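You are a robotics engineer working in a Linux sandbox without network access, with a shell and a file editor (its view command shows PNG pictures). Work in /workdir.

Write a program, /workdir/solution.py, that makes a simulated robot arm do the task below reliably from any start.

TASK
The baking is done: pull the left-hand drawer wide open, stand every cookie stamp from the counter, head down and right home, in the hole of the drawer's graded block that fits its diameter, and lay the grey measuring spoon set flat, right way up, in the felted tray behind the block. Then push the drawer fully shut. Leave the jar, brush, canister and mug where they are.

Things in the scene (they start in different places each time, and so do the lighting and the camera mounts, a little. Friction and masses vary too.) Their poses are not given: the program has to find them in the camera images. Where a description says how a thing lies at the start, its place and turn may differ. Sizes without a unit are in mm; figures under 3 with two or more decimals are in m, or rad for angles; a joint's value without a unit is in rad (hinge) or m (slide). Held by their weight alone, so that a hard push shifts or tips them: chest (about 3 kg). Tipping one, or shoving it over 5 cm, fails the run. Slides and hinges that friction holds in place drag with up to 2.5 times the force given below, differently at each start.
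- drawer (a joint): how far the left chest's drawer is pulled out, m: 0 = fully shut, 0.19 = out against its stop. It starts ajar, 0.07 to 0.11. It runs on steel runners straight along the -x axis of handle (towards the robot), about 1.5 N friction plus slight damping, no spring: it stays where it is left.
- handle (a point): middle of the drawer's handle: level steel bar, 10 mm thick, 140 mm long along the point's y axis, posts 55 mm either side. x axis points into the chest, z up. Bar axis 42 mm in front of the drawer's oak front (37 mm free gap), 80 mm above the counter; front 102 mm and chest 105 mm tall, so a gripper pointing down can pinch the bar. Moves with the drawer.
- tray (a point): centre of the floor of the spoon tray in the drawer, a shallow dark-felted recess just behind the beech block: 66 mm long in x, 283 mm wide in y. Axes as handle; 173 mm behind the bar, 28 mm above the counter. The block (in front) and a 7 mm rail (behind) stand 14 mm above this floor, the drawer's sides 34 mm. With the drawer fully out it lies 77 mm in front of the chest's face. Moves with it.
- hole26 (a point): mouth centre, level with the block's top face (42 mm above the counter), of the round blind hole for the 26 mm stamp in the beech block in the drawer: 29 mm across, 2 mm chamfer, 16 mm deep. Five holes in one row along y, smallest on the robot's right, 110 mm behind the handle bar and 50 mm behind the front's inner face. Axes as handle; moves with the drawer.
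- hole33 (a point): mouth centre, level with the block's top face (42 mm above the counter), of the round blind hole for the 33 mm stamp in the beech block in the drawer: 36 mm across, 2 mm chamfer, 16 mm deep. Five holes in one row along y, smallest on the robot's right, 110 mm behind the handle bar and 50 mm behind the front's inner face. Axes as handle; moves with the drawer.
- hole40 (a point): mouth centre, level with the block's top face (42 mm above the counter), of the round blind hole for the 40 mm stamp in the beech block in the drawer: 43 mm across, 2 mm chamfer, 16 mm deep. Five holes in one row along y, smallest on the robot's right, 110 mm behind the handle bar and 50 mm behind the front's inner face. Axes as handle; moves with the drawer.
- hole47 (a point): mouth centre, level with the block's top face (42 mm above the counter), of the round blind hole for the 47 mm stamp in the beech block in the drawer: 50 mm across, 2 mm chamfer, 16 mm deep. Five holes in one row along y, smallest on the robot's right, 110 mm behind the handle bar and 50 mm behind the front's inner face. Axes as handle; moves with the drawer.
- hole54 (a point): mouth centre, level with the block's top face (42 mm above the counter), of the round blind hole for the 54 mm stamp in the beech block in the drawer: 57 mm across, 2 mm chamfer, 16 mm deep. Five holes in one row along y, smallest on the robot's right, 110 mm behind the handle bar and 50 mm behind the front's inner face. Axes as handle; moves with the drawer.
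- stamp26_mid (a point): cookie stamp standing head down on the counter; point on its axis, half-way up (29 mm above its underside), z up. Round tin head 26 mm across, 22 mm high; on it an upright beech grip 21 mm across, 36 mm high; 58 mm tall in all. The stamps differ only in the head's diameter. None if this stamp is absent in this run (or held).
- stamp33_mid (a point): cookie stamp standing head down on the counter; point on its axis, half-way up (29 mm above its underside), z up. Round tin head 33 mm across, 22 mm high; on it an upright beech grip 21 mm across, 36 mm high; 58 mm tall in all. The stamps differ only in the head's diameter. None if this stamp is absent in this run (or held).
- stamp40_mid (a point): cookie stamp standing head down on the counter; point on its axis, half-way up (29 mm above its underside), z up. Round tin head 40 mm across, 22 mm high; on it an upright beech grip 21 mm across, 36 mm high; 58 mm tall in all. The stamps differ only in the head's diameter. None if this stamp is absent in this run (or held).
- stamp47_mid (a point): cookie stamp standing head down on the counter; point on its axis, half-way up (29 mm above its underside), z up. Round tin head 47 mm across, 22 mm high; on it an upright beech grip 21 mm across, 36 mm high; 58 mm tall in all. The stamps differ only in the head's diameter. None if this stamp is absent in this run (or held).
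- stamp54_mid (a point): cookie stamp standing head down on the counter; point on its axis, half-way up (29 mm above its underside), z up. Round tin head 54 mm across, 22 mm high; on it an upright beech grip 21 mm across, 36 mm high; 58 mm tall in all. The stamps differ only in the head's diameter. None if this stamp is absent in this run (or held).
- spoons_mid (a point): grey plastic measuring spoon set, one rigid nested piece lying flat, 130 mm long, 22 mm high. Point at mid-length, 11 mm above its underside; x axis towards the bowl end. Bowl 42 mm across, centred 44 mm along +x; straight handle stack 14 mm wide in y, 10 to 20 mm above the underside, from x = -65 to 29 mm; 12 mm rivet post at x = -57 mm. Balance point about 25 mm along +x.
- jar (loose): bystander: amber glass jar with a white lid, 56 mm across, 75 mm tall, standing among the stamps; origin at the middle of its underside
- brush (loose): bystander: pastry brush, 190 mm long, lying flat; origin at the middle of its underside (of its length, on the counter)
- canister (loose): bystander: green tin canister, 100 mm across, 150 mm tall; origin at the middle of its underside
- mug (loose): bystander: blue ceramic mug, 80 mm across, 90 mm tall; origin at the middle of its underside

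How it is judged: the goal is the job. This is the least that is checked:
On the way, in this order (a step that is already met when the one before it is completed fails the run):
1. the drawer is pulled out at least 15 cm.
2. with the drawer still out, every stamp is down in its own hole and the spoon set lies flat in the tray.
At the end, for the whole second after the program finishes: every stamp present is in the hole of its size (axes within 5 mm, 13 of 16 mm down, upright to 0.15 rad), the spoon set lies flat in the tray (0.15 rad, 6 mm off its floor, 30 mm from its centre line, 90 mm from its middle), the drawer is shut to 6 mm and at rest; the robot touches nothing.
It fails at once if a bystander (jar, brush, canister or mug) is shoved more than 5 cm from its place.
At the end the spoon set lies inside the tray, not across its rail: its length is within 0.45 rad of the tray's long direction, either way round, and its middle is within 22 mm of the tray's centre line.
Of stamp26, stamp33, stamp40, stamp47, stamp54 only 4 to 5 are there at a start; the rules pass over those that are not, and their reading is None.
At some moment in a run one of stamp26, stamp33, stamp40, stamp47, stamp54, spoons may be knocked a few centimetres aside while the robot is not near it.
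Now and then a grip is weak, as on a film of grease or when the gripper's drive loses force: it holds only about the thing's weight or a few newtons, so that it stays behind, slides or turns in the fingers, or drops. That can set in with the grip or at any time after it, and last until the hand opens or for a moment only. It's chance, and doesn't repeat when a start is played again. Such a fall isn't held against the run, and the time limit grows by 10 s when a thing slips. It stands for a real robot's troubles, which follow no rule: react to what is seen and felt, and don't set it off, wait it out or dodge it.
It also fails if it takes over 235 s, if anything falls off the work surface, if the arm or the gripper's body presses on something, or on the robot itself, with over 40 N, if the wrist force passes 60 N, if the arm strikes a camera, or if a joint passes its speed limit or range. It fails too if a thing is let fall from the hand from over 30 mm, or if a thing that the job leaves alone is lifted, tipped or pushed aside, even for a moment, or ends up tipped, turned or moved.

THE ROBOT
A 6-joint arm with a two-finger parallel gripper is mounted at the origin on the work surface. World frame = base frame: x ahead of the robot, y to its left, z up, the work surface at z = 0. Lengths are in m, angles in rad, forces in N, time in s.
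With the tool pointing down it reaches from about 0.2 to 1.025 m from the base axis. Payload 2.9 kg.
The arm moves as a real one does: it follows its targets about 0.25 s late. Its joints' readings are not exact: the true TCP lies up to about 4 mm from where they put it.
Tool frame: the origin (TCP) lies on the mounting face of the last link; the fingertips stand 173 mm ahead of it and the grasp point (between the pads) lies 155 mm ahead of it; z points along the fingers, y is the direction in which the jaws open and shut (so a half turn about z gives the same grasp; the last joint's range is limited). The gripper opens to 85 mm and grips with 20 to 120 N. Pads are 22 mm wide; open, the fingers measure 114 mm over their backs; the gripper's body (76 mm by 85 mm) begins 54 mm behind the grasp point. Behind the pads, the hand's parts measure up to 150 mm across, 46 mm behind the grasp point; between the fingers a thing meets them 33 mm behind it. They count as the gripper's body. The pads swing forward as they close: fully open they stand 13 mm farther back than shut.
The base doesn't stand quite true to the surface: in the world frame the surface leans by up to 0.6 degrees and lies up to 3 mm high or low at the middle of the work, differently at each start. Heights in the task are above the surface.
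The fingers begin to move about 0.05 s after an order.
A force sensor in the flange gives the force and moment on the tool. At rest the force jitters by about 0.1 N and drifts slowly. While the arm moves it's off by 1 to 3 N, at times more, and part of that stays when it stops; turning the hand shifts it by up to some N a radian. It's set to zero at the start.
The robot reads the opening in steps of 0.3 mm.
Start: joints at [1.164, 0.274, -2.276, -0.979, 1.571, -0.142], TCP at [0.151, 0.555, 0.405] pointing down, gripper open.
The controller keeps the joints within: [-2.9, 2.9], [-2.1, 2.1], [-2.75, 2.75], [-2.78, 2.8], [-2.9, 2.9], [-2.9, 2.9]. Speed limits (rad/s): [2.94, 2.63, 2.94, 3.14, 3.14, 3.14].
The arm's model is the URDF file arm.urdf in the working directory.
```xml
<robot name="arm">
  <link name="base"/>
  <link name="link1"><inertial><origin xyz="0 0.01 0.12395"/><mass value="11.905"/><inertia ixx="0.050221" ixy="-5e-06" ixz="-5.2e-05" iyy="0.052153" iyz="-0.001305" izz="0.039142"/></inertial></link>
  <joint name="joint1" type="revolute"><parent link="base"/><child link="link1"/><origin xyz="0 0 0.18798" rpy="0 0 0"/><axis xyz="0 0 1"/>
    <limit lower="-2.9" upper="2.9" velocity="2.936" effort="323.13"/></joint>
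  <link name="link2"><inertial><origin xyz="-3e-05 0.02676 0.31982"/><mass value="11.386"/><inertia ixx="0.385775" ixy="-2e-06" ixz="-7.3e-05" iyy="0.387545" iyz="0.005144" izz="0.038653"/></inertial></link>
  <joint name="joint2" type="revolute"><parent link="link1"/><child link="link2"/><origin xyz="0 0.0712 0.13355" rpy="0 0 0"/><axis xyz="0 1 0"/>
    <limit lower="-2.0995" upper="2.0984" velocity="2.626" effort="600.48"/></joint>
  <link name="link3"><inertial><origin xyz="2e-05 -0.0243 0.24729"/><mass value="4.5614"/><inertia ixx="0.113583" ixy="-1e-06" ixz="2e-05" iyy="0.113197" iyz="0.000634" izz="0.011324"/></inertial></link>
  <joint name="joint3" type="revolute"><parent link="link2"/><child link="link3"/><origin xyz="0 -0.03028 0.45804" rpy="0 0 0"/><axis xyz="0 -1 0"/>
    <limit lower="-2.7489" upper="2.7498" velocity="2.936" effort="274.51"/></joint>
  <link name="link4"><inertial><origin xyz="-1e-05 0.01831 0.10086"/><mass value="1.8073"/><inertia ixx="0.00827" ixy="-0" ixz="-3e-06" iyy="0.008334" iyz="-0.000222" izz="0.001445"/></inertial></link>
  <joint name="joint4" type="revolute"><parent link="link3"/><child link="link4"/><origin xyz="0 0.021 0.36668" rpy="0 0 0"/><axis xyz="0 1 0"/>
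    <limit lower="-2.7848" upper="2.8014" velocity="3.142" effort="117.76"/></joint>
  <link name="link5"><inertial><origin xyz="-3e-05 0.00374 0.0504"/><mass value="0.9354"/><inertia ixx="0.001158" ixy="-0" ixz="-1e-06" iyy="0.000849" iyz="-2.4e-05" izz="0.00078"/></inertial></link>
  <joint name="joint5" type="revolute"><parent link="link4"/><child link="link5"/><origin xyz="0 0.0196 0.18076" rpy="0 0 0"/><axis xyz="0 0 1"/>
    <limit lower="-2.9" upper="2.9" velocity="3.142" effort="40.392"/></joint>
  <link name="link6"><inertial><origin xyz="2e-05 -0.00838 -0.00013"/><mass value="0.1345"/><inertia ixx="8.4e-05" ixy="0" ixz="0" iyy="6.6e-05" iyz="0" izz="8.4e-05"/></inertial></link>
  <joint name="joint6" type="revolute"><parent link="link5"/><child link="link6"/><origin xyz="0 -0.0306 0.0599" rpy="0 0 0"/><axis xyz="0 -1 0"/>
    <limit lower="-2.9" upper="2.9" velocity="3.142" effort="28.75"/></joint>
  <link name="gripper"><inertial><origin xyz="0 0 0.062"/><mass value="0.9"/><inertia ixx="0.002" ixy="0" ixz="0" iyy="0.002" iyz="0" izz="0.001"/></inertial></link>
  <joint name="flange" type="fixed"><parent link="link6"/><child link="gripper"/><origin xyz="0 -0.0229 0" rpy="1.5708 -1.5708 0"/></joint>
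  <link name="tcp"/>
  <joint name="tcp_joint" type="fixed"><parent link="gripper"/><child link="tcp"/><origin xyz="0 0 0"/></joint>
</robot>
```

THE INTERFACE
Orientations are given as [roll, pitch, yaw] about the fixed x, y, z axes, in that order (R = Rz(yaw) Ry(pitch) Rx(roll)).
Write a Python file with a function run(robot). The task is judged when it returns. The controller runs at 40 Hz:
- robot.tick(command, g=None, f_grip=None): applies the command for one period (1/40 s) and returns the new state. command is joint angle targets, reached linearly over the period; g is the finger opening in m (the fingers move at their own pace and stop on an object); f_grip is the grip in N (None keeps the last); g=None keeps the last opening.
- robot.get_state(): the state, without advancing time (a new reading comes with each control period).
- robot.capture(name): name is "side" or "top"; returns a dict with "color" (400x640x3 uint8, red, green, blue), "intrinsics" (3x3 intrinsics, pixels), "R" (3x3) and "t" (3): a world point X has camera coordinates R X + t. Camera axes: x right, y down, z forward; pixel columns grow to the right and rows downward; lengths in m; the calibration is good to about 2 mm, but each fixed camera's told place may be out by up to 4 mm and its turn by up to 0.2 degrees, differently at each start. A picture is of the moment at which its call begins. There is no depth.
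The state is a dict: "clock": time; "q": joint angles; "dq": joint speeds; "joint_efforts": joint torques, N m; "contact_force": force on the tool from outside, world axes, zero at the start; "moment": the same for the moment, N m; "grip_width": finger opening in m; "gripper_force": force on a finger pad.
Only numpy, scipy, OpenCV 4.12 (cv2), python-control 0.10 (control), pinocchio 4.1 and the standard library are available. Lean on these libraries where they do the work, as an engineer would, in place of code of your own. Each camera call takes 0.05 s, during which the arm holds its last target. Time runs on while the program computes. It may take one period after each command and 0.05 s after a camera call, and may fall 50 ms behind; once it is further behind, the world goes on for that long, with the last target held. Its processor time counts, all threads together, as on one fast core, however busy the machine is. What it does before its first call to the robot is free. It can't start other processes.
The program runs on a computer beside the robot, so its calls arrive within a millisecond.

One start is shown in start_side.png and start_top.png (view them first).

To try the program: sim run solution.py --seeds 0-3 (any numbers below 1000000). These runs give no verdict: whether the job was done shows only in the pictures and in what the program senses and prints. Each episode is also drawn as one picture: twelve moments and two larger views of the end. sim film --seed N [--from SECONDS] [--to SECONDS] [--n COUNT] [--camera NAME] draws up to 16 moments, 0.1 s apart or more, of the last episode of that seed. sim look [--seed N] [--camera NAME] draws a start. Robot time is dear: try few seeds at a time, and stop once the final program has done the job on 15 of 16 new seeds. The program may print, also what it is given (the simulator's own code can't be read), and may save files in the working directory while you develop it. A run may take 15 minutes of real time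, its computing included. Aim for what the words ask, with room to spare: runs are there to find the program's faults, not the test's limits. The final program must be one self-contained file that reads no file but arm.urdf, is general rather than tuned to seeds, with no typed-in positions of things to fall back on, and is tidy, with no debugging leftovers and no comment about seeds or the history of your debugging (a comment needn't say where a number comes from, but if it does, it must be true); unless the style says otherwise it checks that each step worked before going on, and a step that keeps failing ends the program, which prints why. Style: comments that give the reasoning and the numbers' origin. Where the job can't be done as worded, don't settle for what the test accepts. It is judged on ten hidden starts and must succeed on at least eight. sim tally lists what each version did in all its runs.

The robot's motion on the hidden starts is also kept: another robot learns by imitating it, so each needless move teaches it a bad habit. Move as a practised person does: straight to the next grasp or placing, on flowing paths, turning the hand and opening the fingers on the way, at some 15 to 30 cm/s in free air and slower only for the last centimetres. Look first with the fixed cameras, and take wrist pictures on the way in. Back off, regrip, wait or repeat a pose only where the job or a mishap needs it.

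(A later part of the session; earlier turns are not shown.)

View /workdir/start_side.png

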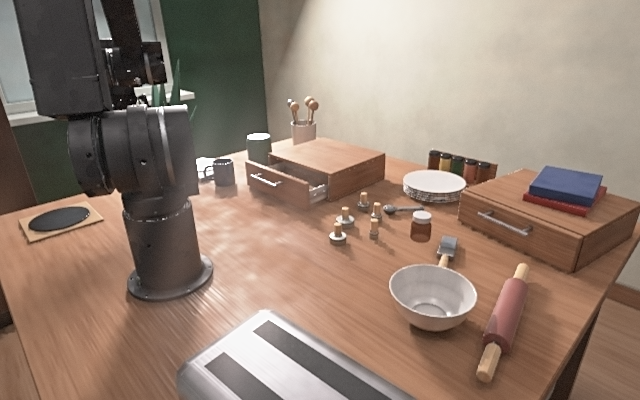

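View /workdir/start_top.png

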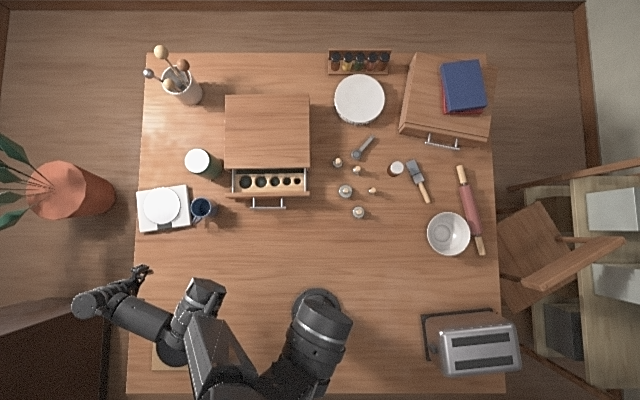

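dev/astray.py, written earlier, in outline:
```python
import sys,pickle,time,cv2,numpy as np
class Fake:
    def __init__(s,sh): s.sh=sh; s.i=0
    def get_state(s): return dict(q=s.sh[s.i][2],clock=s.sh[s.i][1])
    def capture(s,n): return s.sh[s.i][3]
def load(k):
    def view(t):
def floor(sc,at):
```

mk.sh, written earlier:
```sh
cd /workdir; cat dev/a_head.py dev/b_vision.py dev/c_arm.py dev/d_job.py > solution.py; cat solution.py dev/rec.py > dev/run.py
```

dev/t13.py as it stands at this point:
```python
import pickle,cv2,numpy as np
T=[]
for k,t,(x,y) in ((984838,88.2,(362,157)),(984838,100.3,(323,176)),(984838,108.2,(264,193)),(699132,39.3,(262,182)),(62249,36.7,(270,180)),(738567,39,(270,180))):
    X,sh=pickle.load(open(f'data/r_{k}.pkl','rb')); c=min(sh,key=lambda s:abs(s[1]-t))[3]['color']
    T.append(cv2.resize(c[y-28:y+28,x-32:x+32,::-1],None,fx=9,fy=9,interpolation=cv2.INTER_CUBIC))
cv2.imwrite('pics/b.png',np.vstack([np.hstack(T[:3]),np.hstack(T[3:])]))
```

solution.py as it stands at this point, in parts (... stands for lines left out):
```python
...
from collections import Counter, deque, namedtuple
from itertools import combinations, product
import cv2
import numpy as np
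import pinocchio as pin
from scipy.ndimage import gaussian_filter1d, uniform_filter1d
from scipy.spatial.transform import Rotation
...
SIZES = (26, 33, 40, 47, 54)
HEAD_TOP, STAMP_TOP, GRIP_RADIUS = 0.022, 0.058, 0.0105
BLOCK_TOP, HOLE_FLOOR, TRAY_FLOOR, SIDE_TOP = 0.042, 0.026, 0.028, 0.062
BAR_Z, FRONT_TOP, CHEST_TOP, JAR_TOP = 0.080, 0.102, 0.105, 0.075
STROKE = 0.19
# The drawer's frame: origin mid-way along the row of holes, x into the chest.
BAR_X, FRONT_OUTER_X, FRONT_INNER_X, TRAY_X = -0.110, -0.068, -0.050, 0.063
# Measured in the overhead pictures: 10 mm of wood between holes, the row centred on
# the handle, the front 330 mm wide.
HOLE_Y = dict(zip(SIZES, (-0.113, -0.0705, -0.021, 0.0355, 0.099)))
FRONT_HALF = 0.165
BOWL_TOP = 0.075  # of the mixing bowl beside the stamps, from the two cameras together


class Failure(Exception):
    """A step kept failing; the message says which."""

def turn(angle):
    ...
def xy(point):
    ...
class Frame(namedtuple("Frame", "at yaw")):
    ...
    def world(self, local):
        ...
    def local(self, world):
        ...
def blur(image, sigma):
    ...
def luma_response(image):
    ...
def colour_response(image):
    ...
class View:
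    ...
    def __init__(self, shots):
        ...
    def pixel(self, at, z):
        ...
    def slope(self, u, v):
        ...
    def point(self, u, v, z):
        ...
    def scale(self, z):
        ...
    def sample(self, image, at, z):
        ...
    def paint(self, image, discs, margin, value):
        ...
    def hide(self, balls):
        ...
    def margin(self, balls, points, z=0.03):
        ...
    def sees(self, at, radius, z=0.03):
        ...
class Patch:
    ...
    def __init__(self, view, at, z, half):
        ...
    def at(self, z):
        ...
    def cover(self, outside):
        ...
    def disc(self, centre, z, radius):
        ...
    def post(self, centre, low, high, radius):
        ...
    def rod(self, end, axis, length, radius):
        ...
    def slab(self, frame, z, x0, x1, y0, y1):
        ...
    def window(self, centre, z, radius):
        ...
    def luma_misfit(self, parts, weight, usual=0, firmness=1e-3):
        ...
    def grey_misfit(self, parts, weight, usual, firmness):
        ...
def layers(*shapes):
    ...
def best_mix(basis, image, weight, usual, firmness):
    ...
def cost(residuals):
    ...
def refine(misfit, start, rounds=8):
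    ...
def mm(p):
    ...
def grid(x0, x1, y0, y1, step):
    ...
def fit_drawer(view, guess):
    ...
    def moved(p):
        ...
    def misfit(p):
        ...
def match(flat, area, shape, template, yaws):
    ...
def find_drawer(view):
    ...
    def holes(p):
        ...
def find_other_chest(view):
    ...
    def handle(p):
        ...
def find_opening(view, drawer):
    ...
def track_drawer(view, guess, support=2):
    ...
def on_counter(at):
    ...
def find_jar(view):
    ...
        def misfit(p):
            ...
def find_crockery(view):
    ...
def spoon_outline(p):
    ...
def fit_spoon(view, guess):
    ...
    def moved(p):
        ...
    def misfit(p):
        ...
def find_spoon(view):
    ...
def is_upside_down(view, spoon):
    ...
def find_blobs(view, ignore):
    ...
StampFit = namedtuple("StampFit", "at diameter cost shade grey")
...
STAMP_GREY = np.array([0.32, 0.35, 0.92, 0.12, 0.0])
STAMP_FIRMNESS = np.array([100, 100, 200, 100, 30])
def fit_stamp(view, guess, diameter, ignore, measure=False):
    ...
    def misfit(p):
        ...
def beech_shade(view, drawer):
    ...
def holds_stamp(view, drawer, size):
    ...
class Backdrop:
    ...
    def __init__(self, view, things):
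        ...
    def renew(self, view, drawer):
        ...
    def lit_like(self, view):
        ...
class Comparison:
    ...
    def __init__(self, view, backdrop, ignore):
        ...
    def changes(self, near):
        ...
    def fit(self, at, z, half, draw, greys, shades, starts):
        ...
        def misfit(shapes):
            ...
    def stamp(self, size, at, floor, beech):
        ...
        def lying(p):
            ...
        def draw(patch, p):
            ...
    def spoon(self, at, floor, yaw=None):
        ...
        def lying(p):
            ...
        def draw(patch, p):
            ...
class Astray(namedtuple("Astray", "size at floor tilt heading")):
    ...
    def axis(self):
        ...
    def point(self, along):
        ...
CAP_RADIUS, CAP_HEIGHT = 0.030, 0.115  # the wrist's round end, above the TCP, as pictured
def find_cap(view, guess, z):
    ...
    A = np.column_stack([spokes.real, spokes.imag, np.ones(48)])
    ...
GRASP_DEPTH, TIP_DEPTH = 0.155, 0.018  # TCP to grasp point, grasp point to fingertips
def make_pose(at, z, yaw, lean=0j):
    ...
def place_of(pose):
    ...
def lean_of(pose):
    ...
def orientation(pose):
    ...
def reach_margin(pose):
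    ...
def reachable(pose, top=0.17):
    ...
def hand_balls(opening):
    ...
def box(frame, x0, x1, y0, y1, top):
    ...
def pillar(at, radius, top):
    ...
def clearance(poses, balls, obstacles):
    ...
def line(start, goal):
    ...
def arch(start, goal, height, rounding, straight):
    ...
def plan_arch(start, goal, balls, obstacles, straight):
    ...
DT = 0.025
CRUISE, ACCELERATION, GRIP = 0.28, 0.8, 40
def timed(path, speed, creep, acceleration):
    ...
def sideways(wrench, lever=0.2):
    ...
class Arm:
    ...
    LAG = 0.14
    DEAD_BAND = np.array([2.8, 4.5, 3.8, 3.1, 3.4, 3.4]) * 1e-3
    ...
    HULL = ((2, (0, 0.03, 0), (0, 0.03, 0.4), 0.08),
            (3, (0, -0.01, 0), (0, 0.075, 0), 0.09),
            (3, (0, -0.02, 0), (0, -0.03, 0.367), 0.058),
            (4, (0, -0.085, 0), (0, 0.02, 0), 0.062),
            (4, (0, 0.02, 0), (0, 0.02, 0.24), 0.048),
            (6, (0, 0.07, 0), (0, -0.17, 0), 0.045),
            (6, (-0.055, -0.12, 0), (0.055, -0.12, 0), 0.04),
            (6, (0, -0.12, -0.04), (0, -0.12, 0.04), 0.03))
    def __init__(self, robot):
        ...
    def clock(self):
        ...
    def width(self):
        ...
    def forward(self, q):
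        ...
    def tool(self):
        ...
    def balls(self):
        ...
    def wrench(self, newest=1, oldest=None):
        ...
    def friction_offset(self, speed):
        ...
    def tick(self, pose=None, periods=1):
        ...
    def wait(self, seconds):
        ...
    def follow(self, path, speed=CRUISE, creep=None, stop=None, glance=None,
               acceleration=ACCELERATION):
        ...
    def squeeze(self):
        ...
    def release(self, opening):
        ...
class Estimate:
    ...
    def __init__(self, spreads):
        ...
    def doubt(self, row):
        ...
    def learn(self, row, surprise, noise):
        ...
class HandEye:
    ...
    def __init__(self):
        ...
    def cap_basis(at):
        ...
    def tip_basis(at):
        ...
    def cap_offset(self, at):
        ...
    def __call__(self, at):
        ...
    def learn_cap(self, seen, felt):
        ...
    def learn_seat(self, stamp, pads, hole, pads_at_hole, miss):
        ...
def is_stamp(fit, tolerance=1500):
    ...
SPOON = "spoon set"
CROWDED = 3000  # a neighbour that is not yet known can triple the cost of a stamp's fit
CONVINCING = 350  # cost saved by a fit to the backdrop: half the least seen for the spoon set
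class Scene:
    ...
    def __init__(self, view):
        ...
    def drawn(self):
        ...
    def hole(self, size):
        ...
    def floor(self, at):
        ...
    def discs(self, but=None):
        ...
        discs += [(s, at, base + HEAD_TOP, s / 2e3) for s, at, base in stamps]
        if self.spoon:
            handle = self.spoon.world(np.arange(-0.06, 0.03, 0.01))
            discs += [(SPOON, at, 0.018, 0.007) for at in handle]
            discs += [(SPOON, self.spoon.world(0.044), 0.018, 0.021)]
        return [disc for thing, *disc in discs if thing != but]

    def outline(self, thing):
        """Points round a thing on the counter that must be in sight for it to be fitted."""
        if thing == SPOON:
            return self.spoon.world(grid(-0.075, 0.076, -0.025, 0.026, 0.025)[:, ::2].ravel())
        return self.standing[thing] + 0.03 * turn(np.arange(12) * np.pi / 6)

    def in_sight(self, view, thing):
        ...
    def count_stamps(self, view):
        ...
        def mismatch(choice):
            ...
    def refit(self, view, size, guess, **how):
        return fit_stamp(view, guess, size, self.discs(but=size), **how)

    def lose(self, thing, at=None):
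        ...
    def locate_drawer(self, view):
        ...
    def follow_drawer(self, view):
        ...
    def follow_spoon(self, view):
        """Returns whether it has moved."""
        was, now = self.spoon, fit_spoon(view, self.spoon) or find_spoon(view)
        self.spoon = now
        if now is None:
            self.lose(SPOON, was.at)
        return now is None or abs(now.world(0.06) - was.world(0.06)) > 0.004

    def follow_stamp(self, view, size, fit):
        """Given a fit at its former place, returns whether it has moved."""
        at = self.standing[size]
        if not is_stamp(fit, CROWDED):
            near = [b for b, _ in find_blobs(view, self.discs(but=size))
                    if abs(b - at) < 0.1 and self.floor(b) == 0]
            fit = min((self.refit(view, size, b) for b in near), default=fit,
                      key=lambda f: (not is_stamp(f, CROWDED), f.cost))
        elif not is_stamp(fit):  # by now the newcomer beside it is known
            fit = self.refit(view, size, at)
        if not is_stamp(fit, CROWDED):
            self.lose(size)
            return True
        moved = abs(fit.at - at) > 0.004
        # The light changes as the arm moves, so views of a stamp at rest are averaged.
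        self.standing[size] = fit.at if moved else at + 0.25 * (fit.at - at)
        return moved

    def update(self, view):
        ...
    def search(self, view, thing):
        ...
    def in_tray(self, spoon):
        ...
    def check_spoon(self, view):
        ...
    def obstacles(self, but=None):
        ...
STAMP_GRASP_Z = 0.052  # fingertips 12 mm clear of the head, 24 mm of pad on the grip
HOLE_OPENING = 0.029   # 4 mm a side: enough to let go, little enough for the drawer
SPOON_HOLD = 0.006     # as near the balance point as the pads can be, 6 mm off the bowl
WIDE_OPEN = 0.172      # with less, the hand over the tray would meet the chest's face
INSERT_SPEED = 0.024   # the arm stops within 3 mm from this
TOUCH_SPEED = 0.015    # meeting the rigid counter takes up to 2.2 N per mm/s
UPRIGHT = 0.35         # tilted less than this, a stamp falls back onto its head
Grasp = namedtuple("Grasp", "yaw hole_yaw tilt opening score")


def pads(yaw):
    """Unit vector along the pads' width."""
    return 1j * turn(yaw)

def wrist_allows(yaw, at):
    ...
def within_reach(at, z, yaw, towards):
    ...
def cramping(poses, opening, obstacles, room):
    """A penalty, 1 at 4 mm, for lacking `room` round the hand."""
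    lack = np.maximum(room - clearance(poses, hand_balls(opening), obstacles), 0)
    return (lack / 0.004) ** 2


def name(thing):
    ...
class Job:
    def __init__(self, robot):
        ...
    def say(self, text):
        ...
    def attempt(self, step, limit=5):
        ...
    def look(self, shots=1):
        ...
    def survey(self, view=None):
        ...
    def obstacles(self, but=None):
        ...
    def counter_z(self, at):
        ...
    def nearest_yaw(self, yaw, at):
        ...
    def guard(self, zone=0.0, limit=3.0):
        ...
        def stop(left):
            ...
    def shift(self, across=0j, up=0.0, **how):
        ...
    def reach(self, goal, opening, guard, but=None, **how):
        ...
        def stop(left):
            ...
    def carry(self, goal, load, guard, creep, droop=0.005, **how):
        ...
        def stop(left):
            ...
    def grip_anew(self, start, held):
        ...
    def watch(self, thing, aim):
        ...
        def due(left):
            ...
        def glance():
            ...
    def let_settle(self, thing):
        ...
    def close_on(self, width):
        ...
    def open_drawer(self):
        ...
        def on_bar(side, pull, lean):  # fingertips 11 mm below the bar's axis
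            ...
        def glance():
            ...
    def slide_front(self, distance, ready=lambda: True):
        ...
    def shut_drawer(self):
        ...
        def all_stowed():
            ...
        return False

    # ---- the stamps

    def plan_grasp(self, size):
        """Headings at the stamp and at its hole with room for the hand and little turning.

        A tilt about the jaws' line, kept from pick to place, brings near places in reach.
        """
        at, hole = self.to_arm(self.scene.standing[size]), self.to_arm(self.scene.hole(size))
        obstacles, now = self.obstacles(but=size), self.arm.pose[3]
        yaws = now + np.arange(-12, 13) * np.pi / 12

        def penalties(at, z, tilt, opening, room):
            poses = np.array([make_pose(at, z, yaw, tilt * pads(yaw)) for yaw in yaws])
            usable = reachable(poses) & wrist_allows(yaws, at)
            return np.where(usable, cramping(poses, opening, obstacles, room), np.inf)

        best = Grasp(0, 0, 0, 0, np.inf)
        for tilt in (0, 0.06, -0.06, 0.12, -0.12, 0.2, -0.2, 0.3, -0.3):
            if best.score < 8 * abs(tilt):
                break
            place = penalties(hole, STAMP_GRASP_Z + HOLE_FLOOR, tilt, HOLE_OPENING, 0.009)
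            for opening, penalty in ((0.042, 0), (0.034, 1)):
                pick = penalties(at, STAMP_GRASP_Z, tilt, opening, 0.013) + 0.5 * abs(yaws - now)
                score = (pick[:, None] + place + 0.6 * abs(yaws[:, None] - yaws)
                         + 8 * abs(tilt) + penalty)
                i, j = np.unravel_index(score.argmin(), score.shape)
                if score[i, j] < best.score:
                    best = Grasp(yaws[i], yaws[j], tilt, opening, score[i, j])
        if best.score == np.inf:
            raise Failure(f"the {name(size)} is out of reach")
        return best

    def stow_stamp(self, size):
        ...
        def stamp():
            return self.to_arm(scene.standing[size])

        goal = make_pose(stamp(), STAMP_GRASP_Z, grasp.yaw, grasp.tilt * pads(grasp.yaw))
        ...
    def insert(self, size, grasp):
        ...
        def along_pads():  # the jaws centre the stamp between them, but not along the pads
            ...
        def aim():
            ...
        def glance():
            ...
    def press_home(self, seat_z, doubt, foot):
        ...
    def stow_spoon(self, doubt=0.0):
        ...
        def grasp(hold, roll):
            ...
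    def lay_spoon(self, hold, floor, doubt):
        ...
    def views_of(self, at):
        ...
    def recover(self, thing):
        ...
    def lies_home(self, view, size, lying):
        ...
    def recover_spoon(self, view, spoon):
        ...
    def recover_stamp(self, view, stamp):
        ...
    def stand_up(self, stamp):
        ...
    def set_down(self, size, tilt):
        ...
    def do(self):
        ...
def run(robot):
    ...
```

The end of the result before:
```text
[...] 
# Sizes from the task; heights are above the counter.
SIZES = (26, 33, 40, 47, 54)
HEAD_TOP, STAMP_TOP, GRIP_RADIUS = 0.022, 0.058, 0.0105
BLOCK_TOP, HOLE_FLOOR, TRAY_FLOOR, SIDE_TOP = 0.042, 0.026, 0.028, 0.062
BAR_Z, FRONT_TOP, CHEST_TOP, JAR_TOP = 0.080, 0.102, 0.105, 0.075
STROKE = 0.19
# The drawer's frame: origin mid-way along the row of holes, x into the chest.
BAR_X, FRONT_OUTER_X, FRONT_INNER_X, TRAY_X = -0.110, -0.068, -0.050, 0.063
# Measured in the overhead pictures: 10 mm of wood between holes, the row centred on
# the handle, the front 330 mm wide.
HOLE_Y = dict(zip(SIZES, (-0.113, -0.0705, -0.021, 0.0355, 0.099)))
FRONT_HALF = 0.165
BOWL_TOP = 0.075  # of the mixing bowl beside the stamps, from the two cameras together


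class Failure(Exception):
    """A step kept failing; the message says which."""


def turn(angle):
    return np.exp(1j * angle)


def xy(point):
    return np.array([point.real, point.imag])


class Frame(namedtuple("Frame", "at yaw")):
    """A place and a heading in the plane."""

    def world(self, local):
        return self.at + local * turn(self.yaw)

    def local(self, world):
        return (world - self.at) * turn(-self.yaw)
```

```bash
cd /workdir; cat > dev/t34.py <<'E'
from astray import *
J,view=load(528939); sc=J.scene; X,sh=pickle.load(open('data/r_528939.pkl','rb'))
print([round(s[1],1) for s in sh], J.camera.eye)
print({s:np.round(sc.shut.local(a)+.186,3) for s,a in sc.standing.items()})
sc.drawer=Frame(sc.shut.world(-.186),sc.shut.yaw); T=[]
for i in range(5,len(sh)):
    v=view(i); f=track_drawer(v,sc.drawer)
    if f: sc.drawer=f
    d=sc.drawer
    wall=[(d.world(complex(x,-0.135)),SIDE_TOP,0.007) for x in np.arange(-0.05,0.15,0.01)]+[(d.world(complex(-0.059,y)),FRONT_TOP,0.002) for y in np.arange(-0.158,-0.13,0.01)]
    out=[]
    for ign in ([],wall):
        r=fit_stamp(v,d.world(-0.008-0.17j),40,ign); out.append((np.round(d.local(r.at),4),round(r.cost),is_stamp(r),r.shade.round(),r.grey.round(2)))
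    bl=[np.round(d.local(b),3) for b,_ in find_blobs(v,wall) if abs(b-d.world(-0.17j))<.06]
    print(round(sh[i][1],1),v.sees(d.world(-.17j),.03),'\n  ',out[0],'\n  ',out[1],bl)
    u,w=v.pixel(d.world(-0.008-0.17j),.03).round().astype(int); im=cv2.resize(sh[i][3]['color'][w-25:w+25,u-25:u+25,::-1],None,fx=6,fy=6,interpolation=cv2.INTER_CUBIC)
    q=(v.pixel(r.at,.058)-[u-25,w-25]+.5)*6; cv2.circle(im,(int(q[0]),int(q[1])),3,(0,0,255),-1); T.append(im)
while len(T)%4:T.append(T[0]*0)
cv2.imwrite('pics/b.png',np.vstack([np.hstack(T[r:r+4]) for r in range(0,len(T),4)]))
E
python3 dev/t34.py
```

View /workdir/pics/b.png

```text
  0.0 s  stamps on the counter: [33, 40, 47, 54]
[0.0, 0.0, 0.0, 2.5, 3.5, 5.2, 6.7, 7.8, 10.0, 12.0, 12.0, 12.0, 13.7, 13.7, 16.8, 16.8] [ 0.31381311 -0.02579563  1.31360992]
{33: np.complex128(0.069-0.273j), 40: np.complex128(0.006-0.198j), 47: np.complex128(0.016-0.468j), 54: np.complex128(-0.035-0.371j)}
5.2 True 
   (np.complex128(-0.0118-0.1678j), 4159, np.False_, array([105., 106., 110.,  89., 147.]), array([-0.01,  0.07,  0.69, -0.17,  0.52])) 
   (np.complex128(-0.0092-0.1657j), 2653, np.False_, array([102., 104., 108., 102., 123.]), array([ 0.05,  0.11,  0.71, -0.1 ,  0.33])) [np.complex128(0.01-0.196j)]
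6.7 False 
   (np.complex128(-0.0076-0.1665j), 2703, np.False_, array([ 98.,  97.,  97., 114., 145.]), array([0.04, 0.15, 0.83, 0.01, 0.56])) 
   (np.complex128(-0.0024-0.1624j), 837, np.False_, array([89., 86., 89., 87., 89.]), array([0.13, 0.2 , 0.83, 0.04, 0.15])) []
7.8 False 
   (np.complex128(-0.0039-0.1673j), 3226, np.False_, array([223., 142., 104.,  72., 135.]), array([0.27, 0.26, 0.86, 0.12, 0.56])) 
   (np.complex128(-0.0049-0.1654j), 1029, np.True_, array([216., 121., 106.,  78.,  86.]), array([0.36, 0.28, 0.89, 0.12, 0.1 ])) [np.complex128(-0.003-0.165j)]
10.0 True 
   (np.complex128(-0.005-0.1647j), 2763, np.False_, array([160., 115., 110., 114., 112.]), array([0.2 , 0.29, 0.93, 0.15, 0.21])) 
   (np.complex128(-0.0051-0.1671j), 748, np.True_, array([164., 117., 112.,  93., 100.]), array([0.22, 0.3 , 0.89, 0.11, 0.07])) []
12.0 True 
   (np.complex128(-0.0051-0.1651j), 2753, np.False_, array([164., 118., 113., 120., 113.]), array([0.19, 0.28, 0.94, 0.16, 0.2 ])) 
   (np.complex128(-0.0047-0.1671j), 766, np.True_, array([167., 124., 114., 100., 103.]), array([0.21, 0.29, 0.89, 0.12, 0.06])) []
12.0 True 
   (np.complex128(-0.0043-0.1643j), 2653, np.False_, array([161., 122., 114., 121., 113.]), array([0.2 , 0.28, 0.95, 0.16, 0.19])) 
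   (np.complex128(-0.0052-0.1675j), 762, np.True_, array([168., 121., 115.,  97., 103.]), array([0.21, 0.3 , 0.89, 0.11, 0.06])) []
12.0 True 
   (np.complex128(-0.0047-0.1642j), 2661, np.False_, array([161., 118., 115., 121., 112.]), array([0.19, 0.29, 0.95, 0.16, 0.19])) 
   (np.complex128(-0.0052-0.1673j), 764, np.True_, array([168., 121., 114., 100., 103.]), array([0.21, 0.3 , 0.89, 0.12, 0.06])) []
13.7 True 
   (np.complex128(-0.0034-0.1672j), 3022, np.False_, array([183., 132., 106., 113., 113.]), array([0.18, 0.28, 0.91, 0.15, 0.26])) 
   (np.complex128(-0.0055-0.1674j), 815, np.True_, array([183., 117., 111.,  95.,  99.]), array([0.23, 0.3 , 0.89, 0.11, 0.08])) []
13.7 True 
   (np.complex128(-0.0039-0.1671j), 3041, np.False_, array([183., 129., 106., 111., 113.]), array([0.18, 0.28, 0.91, 0.15, 0.26])) 
   (np.complex128(-0.0055-0.1667j), 838, np.True_, array([182., 113., 112.,  98.,  99.]), array([0.22, 0.3 , 0.9 , 0.12, 0.07])) []
16.8 True 
   (np.complex128(-0.0051-0.1679j), 4326, np.False_, array([218., 137., 109.,  76., 123.]), array([0.27, 0.28, 0.87, 0.06, 0.45])) 
   (np.complex128(-0.0057-0.1658j), 1027, np.True_, array([215., 121., 111.,  88.,  92.]), array([0.34, 0.29, 0.89, 0.12, 0.09])) [np.complex128(-0.003-0.165j)]
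16.8 True 
   (np.complex128(-0.0047-0.1681j), 4313, np.False_, array([217., 143., 108.,  72., 123.]), array([0.26, 0.28, 0.86, 0.04, 0.45])) 
   (np.complex128(-0.0056-0.1657j), 1010, np.True_, array([215., 124., 111.,  92.,  92.]), array([0.34, 0.29, 0.89, 0.12, 0.09])) [np.complex128(-0.003-0.165j)]
```

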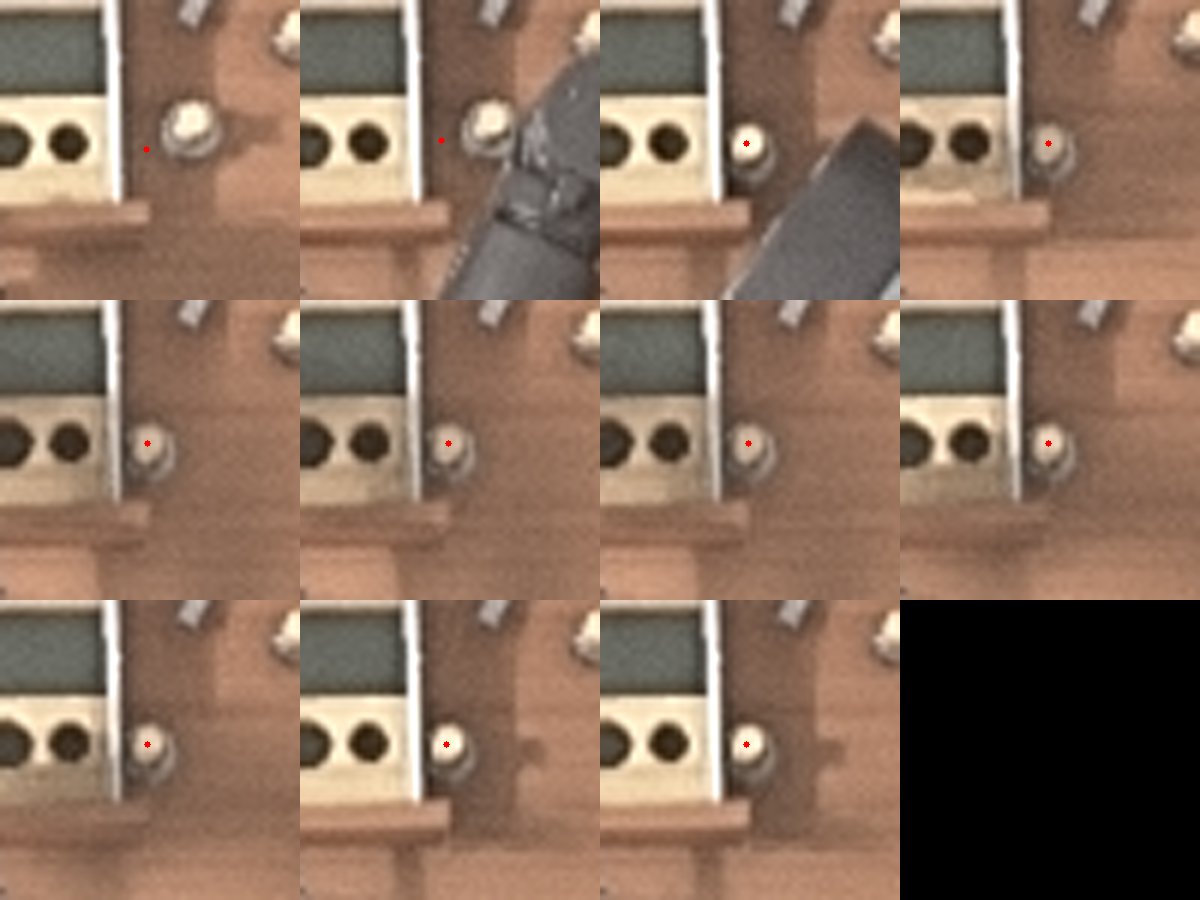

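```bash
cd /workdir; cp solution.py dev/solution_v25.py; python3 - <<'E'
p='dev/d_job.py'; s=open(p).read()
def rep(a,b):
    global s
    assert s.count(a)==1,a
    s=s.replace(a,b)
rep('''    def outline(self, thing):
''','''    def clutter(self, size):
        """Discs over all that is pale near a stamp: loose things, crockery, the drawer's side."""
        side = self.drawer.world(FRONT_INNER_X + np.arange(0, self.drawn, 0.015) - 0.125j)
        return (self.discs(but=size) + [(at, SIDE_TOP, 0.018) for at in side]
                + [(at, BOWL_TOP, radius) for at, radius in self.crockery])

    def outline(self, thing):
''')
rep("fit_stamp(view, guess, size, self.discs(but=size), **how)","fit_stamp(view, guess, size, self.clutter(size), **how)")
rep('''            near = [b for b, _ in find_blobs(view, self.discs(but=size))
                    if abs(b - at) < 0.1 and self.floor(b) == 0]
            fit = min((self.refit(view, size, b) for b in near), default=fit,
                      key=lambda f: (not is_stamp(f, CROWDED), f.cost))
''','''            fit = self.find_knocked(view, size) or fit
''')
rep('''    def follow_stamp(self, view, size, fit):
''','''    def find_knocked(self, view, size):
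        """The fit of a stamp that stands near its former place, or None.

        Against the drawer's white side it makes no blob, so there it is tried all along.
        """
        at, drawer = self.standing[size], self.drawer
        blobs = [b for b, _ in find_blobs(view, self.clutter(size))
                 if abs(b - at) < 0.1 and self.floor(b) == 0]
        side = drawer.world(np.arange(-0.04, 0.13, 0.012) - 1j * (0.148 + size / 2e3))
        for guesses in (blobs, side[abs(side - at) < 0.065]):
            fits = [self.refit(view, size, guess) for guess in guesses]
            fits = [f for f in fits if is_stamp(f, CROWDED) and self.floor(f.at) == 0]
            if fits:
                return min(fits, key=lambda f: f.cost)
        return None

    def follow_stamp(self, view, size, fit):
''')
rep('"yaw hole_yaw tilt opening score"','"yaw hole_yaw tilt opening slide score"')
rep('''brings near places in reach.
''','''brings near places in reach.
        Beside a wall the hand may slide 5 mm along its pads, which still cover the grip.
''')
rep('''        def penalties(at, z, tilt, opening, room):
            poses = np.array([make_pose(at, z, yaw, tilt * pads(yaw)) for yaw in yaws])
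''','''        def penalties(at, z, tilt, opening, room, slide=0):
            poses = np.array([make_pose(at + slide * pads(yaw), z, yaw, tilt * pads(yaw))
                              for yaw in yaws])
''')
rep("Grasp(0, 0, 0, 0, np.inf)","Grasp(0, 0, 0, 0, 0, np.inf)")
rep('''            for opening, penalty in ((0.042, 0), (0.034, 1)):
                pick = penalties(at, STAMP_GRASP_Z, tilt, opening, 0.013) + 0.5 * abs(yaws - now)
''','''            for opening, slide, penalty in ((0.042, 0, 0), (0.034, 0, 1),
                                            (0.034, 0.005, 4), (0.034, -0.005, 4)):
                if best.score < 8 * abs(tilt) + penalty:
                    break
                pick = (penalties(at, STAMP_GRASP_Z, tilt, opening, 0.013, slide)
                        + 0.5 * abs(yaws - now))
''')
rep("Grasp(yaws[i], yaws[j], tilt, opening, score[i, j])","Grasp(yaws[i], yaws[j], tilt, opening, slide, score[i, j])")
rep('''            return self.to_arm(scene.standing[size])

''','''            return self.to_arm(scene.standing[size]) + grasp.slide * pads(grasp.yaw)

''')
open(p,'w').write(s)
E
sh dev/mk.sh; awk 'length>100' solution.py
cat > dev/t35.py <<'E'
from astray import *
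J,view=load(528939); sc=J.scene; X,sh=pickle.load(open('data/r_528939.pkl','rb'))
sc.drawer=Frame(sc.shut.world(-.186),sc.shut.yaw); sc.update(view(5)); at0=sc.standing[40]; sc.standing.pop(54)
for i in range(8,len(sh)):
    v=view(i); sc.standing[40]=at0; t0=time.process_time(); m=sc.update(v); 
    print(round(sh[i][1],1),m,sc.missing,np.round(sc.drawer.local(sc.standing.get(40,0)),4),round(time.process_time()-t0,3)); sc.missing={}
at=sc.standing[40]
J.arm.pose=make_pose(sc.hole(47),0.078,-0.78)
for size in (40,):
  for p in (sc.drawer.local(at),-0.025-0.167j,0.03-0.167j,0.08-0.167j,0.03-0.161j,-0.005-0.175j):
    sc.standing[40]=sc.drawer.world(p); t0=time.process_time(); g=J.plan_grasp(40)
    pose=make_pose(J.to_arm(sc.standing[40])+g.slide*pads(g.yaw),STAMP_GRASP_Z,g.yaw,g.tilt*pads(g.yaw))
    ob=J.obstacles(40)
    print(np.round(p,3),np.round(g,3),round(time.process_time()-t0,3),[round(1e3*clearance(pose,hand_balls(g.opening),[o])[0],1) for o in (ob[0],ob[2],ob[4])])
# false finds along the bare wall
n=bad=0
for k in (1655,738567,62249,699132,646489,897454,713340,798363,654885,545472,805755,571364,805172,713905,472208):
    X,sh=pickle.load(open(f'data/r_{k}.pkl','rb')); J,view=load(k); sc=J.scene; sc.drawer=Frame(sc.shut.world(-.186),sc.shut.yaw)
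    for i in range(5,len(sh),2):
        if sh[i][0]!='top': continue
        v=view(i); f=track_drawer(v,sc.drawer)
        if not f: continue
        sc.drawer=f
        for size in (26,47):
          for x in np.arange(-0.04,0.13,0.024):
            g=f.world(x-1j*(0.148+size/2e3))
            r=fit_stamp(v,g,size,sc.clutter(0)); n+=1
            if is_stamp(r,CROWDED) and sc.floor(r.at)==0: bad+=1; print(k,round(sh[i][1],1),size,np.round(f.local(r.at),3),v.sees(r.at,.02),round(r.cost),r.shade.round(),r.grey.round(2))
print(n,bad)
E
python3 dev/t35.py | grep -v "stamps on" > /tmp/o.txt; head -50 /tmp/o.txt; tail -1 /tmp/o.txt
```

```text
10.0 {40} {} (-0.0052-0.1676j) 0.302
12.0 {40} {} (-0.0051-0.1679j) 0.266
12.0 {40} {} (-0.0056-0.1681j) 0.249
12.0 {40} {} (-0.0055-0.1678j) 0.162
13.7 {40} {} (-0.0058-0.1677j) 0.193
13.7 {40} {} (-0.006-0.1672j) 0.141
16.8 {40} {} (-0.0051-0.1654j) 0.051
16.8 {40} {} (-0.0051-0.1655j) 0.048
(-0.005-0.165j) [ 5.0000e-03  2.6700e-01 -3.0000e-01  3.4000e-02 -5.0000e-03  2.0719e+01] 0.042 [np.float64(78.2), np.float64(-1.8), np.float64(-0.6)]
(-0.025-0.167j) [ 2.6700e-01  5.2900e-01 -1.2000e-01  3.4000e-02 -5.0000e-03  2.0062e+01] 0.042 [np.float64(93.9), np.float64(-1.1), np.float64(-2.2)]
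(0.03-0.167j) [ 5.0000e-03  5.2900e-01 -6.0000e-02  3.4000e-02 -5.0000e-03  1.1456e+01] 0.041 [np.float64(41.3), np.float64(13.6), np.float64(3.1)]
(0.08-0.167j) [ 5.000e-03  2.670e-01 -3.000e-01  3.400e-02 -5.000e-03  1.615e+01] 0.042 [np.float64(3.9), np.float64(64.2), np.float64(1.0)]
(0.03-0.161j) [-1.827 -1.827 -0.2    0.042  0.    14.485] 0.041 [np.float64(83.5), np.float64(28.9), np.float64(-1.1)]
(-0.005-0.175j) [ 2.67e-01  5.29e-01 -1.20e-01  3.40e-02 -5.00e-03  8.88e+00] 0.042 [np.float64(74.2), np.float64(9.6), np.float64(5.8)]
1655 5.1 26 (0.14-0.15j) True 648 [95. 85. 65. 51. 80.] [ 0.39  0.37  0.92  0.13 -0.03]
1655 17.9 26 (0.135-0.151j) True 970 [76. 42. 59. 35. 68.] [0.44 0.39 0.92 0.14 0.07]
1655 39.8 47 (0.058-0.154j) False 62 [ 122.   77.  369. -185.   69.] [0.32 0.35 0.92 0.12 0.02]
738567 24.5 26 (-0.041-0.164j) False 459 [  90.   53.  359. -433.   76.] [0.2  0.3  0.91 0.1  0.12]
738567 24.5 47 (-0.044-0.156j) False 517 [103.  98.  67.  78.  79.] [0.06 0.27 0.86 0.11 0.04]
738567 37.9 26 (0.064-0.153j) False 68 [192. -37.  -2.  -1.  77.] [0.33 0.35 0.92 0.12 0.11]
738567 37.9 47 (0.058-0.154j) False 40 [ 214.   57.  184. -119.   79.] [0.32 0.35 0.92 0.12 0.05]
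738567 40.7 47 (0.123-0.155j) False 175 [ 150. -372.  334.  456.   99.] [ 0.32  0.35  0.92  0.12 -0.04]
62249 20.4 26 (0.025-0.157j) False 12 [87. 47.  5.  4. 52.] [0.32 0.35 0.92 0.12 0.06]
62249 20.4 47 (0.028-0.154j) False 112 [162. 288.  59. 156.  69.] [0.32 0.35 0.92 0.12 0.08]
62249 25.9 47 (0.018-0.159j) False 343 [ 713. -478.   98.   33.   73.] [0.31 0.35 0.91 0.12 0.12]
62249 31.6 26 (0.093-0.154j) False 90 [ 127.  -24. -407. -243.   65.] [0.33 0.35 0.92 0.12 0.06]
62249 31.6 47 (0.08-0.154j) False 69 [ 191.  103.  203. -356.   68.] [0.32 0.35 0.92 0.12 0.03]
62249 31.6 47 (0.09-0.156j) False 342 [ 461. -210.   86.   80.   66.] [0.31 0.35 0.91 0.11 0.01]
699132 14.2 47 (-0.021-0.155j) False 52 [ 391. -193.  116.  -47.   65.] [0.32 0.35 0.92 0.12 0.05]
699132 21.5 47 (0.074-0.155j) False 158 [409. 280. 274. 433.  79.] [ 0.32  0.35  0.92  0.12 -0.17]
699132 21.5 47 (0.086-0.161j) False 609 [ 362. -142.   86.   85.   73.] [ 0.28  0.34  0.89  0.11 -0.2 ]
699132 33.8 26 (0.108-0.154j) False 166 [ 649. -774.   21.    9.   70.] [ 0.34  0.35  0.92  0.12 -0.01]
646489 22.8 47 (0.095-0.154j) False 462 [112.  22.  83.  93.  89.] [ 0.28  0.34  0.89  0.11 -0.02]
646489 27.3 26 (-0.014-0.154j) False 357 [ 236. -329.  272. 1209.   98.] [0.34 0.35 0.92 0.12 0.02]
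646489 27.3 47 (-0.025-0.155j) False 338 [356. -94. 203. -30. 100.] [ 0.32  0.35  0.91  0.11 -0.02]
646489 29.9 47 -0.156j False 264 [ 85.  30.  69. 109.  80.] [0.3  0.35 0.91 0.12 0.11]
646489 35.4 26 (0.111-0.161j) False 298 [ 82.  81.  90. 680.  78.] [0.32 0.36 0.92 0.12 0.23]
897454 23.9 47 (0.074-0.154j) False 436 [113.   5.  83.  56.  89.] [0.31 0.35 0.9  0.11 0.02]
897454 36.5 47 (0.089-0.159j) False 382 [214. -23.  16. 115.  93.] [ 0.32  0.35  0.91  0.11 -0.04]
897454 39.5 26 (0.11-0.162j) False 642 [ 100.   48. -182.  939.   83.] [0.62 0.45 0.93 0.14 0.32]
897454 39.5 47 (0.107-0.165j) False 477 [110.  95. 112. -43.  74.] [0.52 0.4  0.96 0.13 0.01]
713340 9.9 26 (0.111-0.152j) False 196 [ 293. -240.  190.  130.   87.] [0.34 0.36 0.92 0.12 0.03]
713340 9.9 47 (0.097-0.155j) False 239 [321. 169. 290. 417.  91.] [0.32 0.35 0.92 0.12 0.02]
713340 17.4 47 (-0.048-0.156j) False 746 [92. 12. 64. 53. 71.] [ 0.01  0.29  0.81  0.1  -0.02]
713340 20.8 26 (0.044-0.15j) False 45 [127. 237. 595. 503. 100.] [ 0.32  0.35  0.92  0.12 -0.02]
713340 24.5 26 (-0.014-0.151j) False 97 [302. 131.  44.  21.  62.] [0.32 0.35 0.92 0.12 0.26]
713340 27.3 26 (-0.057-0.154j) False 12 [ 96.  58. 225. 119.  87.] [ 0.32  0.35  0.92  0.12 -0.05]
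713340 27.3 47 (0.093-0.158j) False 449 [475.  60. 113.  53.  90.] [ 0.27  0.34  0.88  0.1  -0.03]
713340 30.8 47 (-0.022-0.154j) False 430 [136. -44.  66.  59.  74.] [ 0.28  0.34  0.88  0.11 -0.07]
713340 38.1 26 (-0.031-0.161j) False 13 [ 89.  23. 134.  45.  82.] [ 0.32  0.35  0.92  0.12 -0.04]
2256 85
/workdir/solution.py:1070: RuntimeWarning: invalid value encountered in scalar divide
  paler = fit.shade[0] / fit.shade[-1] - 1 + fit.grey[0]
```

```bash
cd /workdir; python3 - <<'E'
p='dev/d_job.py'; s=open(p).read()
def rep(a,b):
    global s
    assert s.count(a)==1,a
    s=s.replace(a,b)
old=s[s.index("        blobs = [b for b, _ in find_blobs(view, self.clutter(size))"):s.index("    def follow_stamp")]
rep(old,'''        fits = [self.refit(view, size, b) for b, _ in find_blobs(view, self.clutter(size))
                if abs(b - at) < 0.1 and self.floor(b) == 0]
        if not any(is_stamp(fit, CROWDED) for fit in fits):
            side = drawer.world(np.arange(-0.04, 0.13, 0.012) - 1j * (SIDE_Y + size / 2e3))
            fits = [self.refit(view, size, p) for p in side
                    if abs(p - at) < 0.065 and view.sees(p, 0.02)]
            fits = [fit for fit in fits if drawer.local(fit.at).imag < -SIDE_Y - GRIP_RADIUS]
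        return min((f for f in fits if is_stamp(f, CROWDED)), default=None, key=lambda f: f.cost)

''')
rep('''for lacking `room` round the hand."""
    lack = np.maximum(room - clearance(poses, hand_balls(opening), obstacles), 0)
''','''for lacking `room` round the hand, open and half closed."""
    balls = np.vstack([hand_balls(opening), hand_balls(opening / 2)[4:]])
    lack = np.maximum(room - clearance(poses, balls, obstacles), 0)
''')
s=s.replace("hand_balls(opening / 2)[4:]","hand_balls(opening / 2)")
open(p,'w').write(s)
p='dev/a_head.py'; s=open(p).read()
rep("the handle, the front 330 mm wide.","the handle, the front 330 mm wide and the drawer 296 mm over its sides.")
rep("FRONT_HALF = 0.165","FRONT_HALF, SIDE_Y = 0.165, 0.148")
open(p,'w').write(s)
E
sh dev/mk.sh; awk 'length>100' solution.py
sed -i 's/            r=fit_stamp(v,g,size,sc.clutter(0)); n+=1/            if not v.sees(g,.02): continue\n            r=fit_stamp(v,g,size,sc.clutter(0)); n+=1/; s/and sc.floor(r.at)==0: bad/and f.local(r.at).imag<-SIDE_Y-GRIP_RADIUS: bad/' dev/t35.py
python3 dev/t35.py | grep -v "stamps on"; cat dev/t10.py | head -30
```

```text
10.0 {40} {} (-0.0052-0.1676j) 0.29
12.0 {40} {} (-0.0051-0.1679j) 0.289
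12.0 {40} {} (-0.0056-0.1681j) 0.276
12.0 {40} {} (-0.0055-0.1678j) 0.288
13.7 {40} {} (-0.0058-0.1677j) 0.278
13.7 {40} {} (-0.006-0.1672j) 0.283
16.8 {40} {} (-0.0051-0.1654j) 0.1
16.8 {40} {} (-0.0051-0.1655j) 0.097
(-0.005-0.165j) [ 5.0000e-03  2.6700e-01 -3.0000e-01  3.4000e-02 -5.0000e-03  2.0719e+01] 0.136 [np.float64(78.2), np.float64(-1.8), np.float64(-0.6)]
(-0.025-0.167j) [ 2.6700e-01  5.2900e-01 -1.2000e-01  3.4000e-02 -5.0000e-03  2.1589e+01] 0.136 [np.float64(93.9), np.float64(-1.1), np.float64(-2.2)]
(0.03-0.167j) [ 5.0000e-03  5.2900e-01 -6.0000e-02  3.4000e-02 -5.0000e-03  1.1456e+01] 0.137 [np.float64(41.3), np.float64(13.6), np.float64(3.1)]
(0.08-0.167j) [ 5.000e-03  2.670e-01 -3.000e-01  3.400e-02 -5.000e-03  1.615e+01] 0.14 [np.float64(3.9), np.float64(64.2), np.float64(1.0)]
(0.03-0.161j) [ 5.0000e-03 -5.1800e-01  0.0000e+00  3.4000e-02 -5.0000e-03  2.1078e+01] 0.106 [np.float64(40.7), np.float64(12.7), np.float64(-3.1)]
(-0.005-0.175j) [ 2.67e-01  5.29e-01 -1.20e-01  3.40e-02 -5.00e-03  8.88e+00] 0.144 [np.float64(74.2), np.float64(9.6), np.float64(5.8)]
1585 0
import sys,pickle,glob; sys.path.insert(0,'.')
import solution; from solution import *
rows=[]
def starts():
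    for i in range(24):
        o=[c for n,c in pickle.load(open(f'data/g_{i}.pkl','rb')) if n=='top']; yield i,o[:3]
    K=[[c for n,c in pickle.load(open(f'data/g_{i}.pkl','rb')) if n=='top'][0] for i in range(24)]
    R=Rotation.from_matrix([k['R'] for k in K]).mean().as_matrix(); t=np.mean([k['t'] for k in K],0)
    for f in sorted(glob.glob('data/look/*.png')):
        yield int(f[10:-4]),[dict(color=cv2.imread(f)[...,::-1],intrinsics=K[0]['intrinsics'],R=R,t=t)]
if __name__=='__main__':
  o=solution.fit_stamp
  def f(*a,**k):
    fit=o(*a,**k)
    if k.get('measure'): rows.append((i,fit.at.real,fit.at.imag,fit.diameter,fit.cost,fit.shade[0]/fit.shade[-1],fit.grey[0]))
    return fit
  solution.fit_stamp=f
  for i,sh in starts():
    try:
        sc=Scene(View(sh))
        if i>=100: print(i,sorted(sc.standing),sc.measured.round(1),np.round(sc.drawer.at,2),round(sc.drawer.yaw,2),round(sc.drawn,3),np.round(sc.spoon.at,2),np.round(sc.jar,2))
    except Failure as e: print(i,e)
  D=np.array(rows); np.save('data/cands.npy',D)
  import matplotlib; matplotlib.use('Agg'); import matplotlib.pyplot as plt
  f,a=plt.subplots(2,2,figsize=(18,14)); a=a.ravel(); ok=(D[:,5]>1.15)&(D[:,6]<.7)&(D[:,4]<1500)
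  for m,c in ((ok,'g.'),(~ok,'r.')):
    a[0].plot(-D[m,2],D[m,1],c); a[1].plot(D[m,5],D[m,6],c); a[2].plot(D[m,3],D[m,4],c); a[3].plot(D[m,3],D[m,5],c)
  for x in a:x.grid()
  a[2].set_xlim(10,65);a[3].set_xlim(10,65);a[1].set_xlim(.3,3);a[3].set_ylim(.3,3)
  plt.tight_layout(); plt.savefig('pics/a.png',dpi=80)
```

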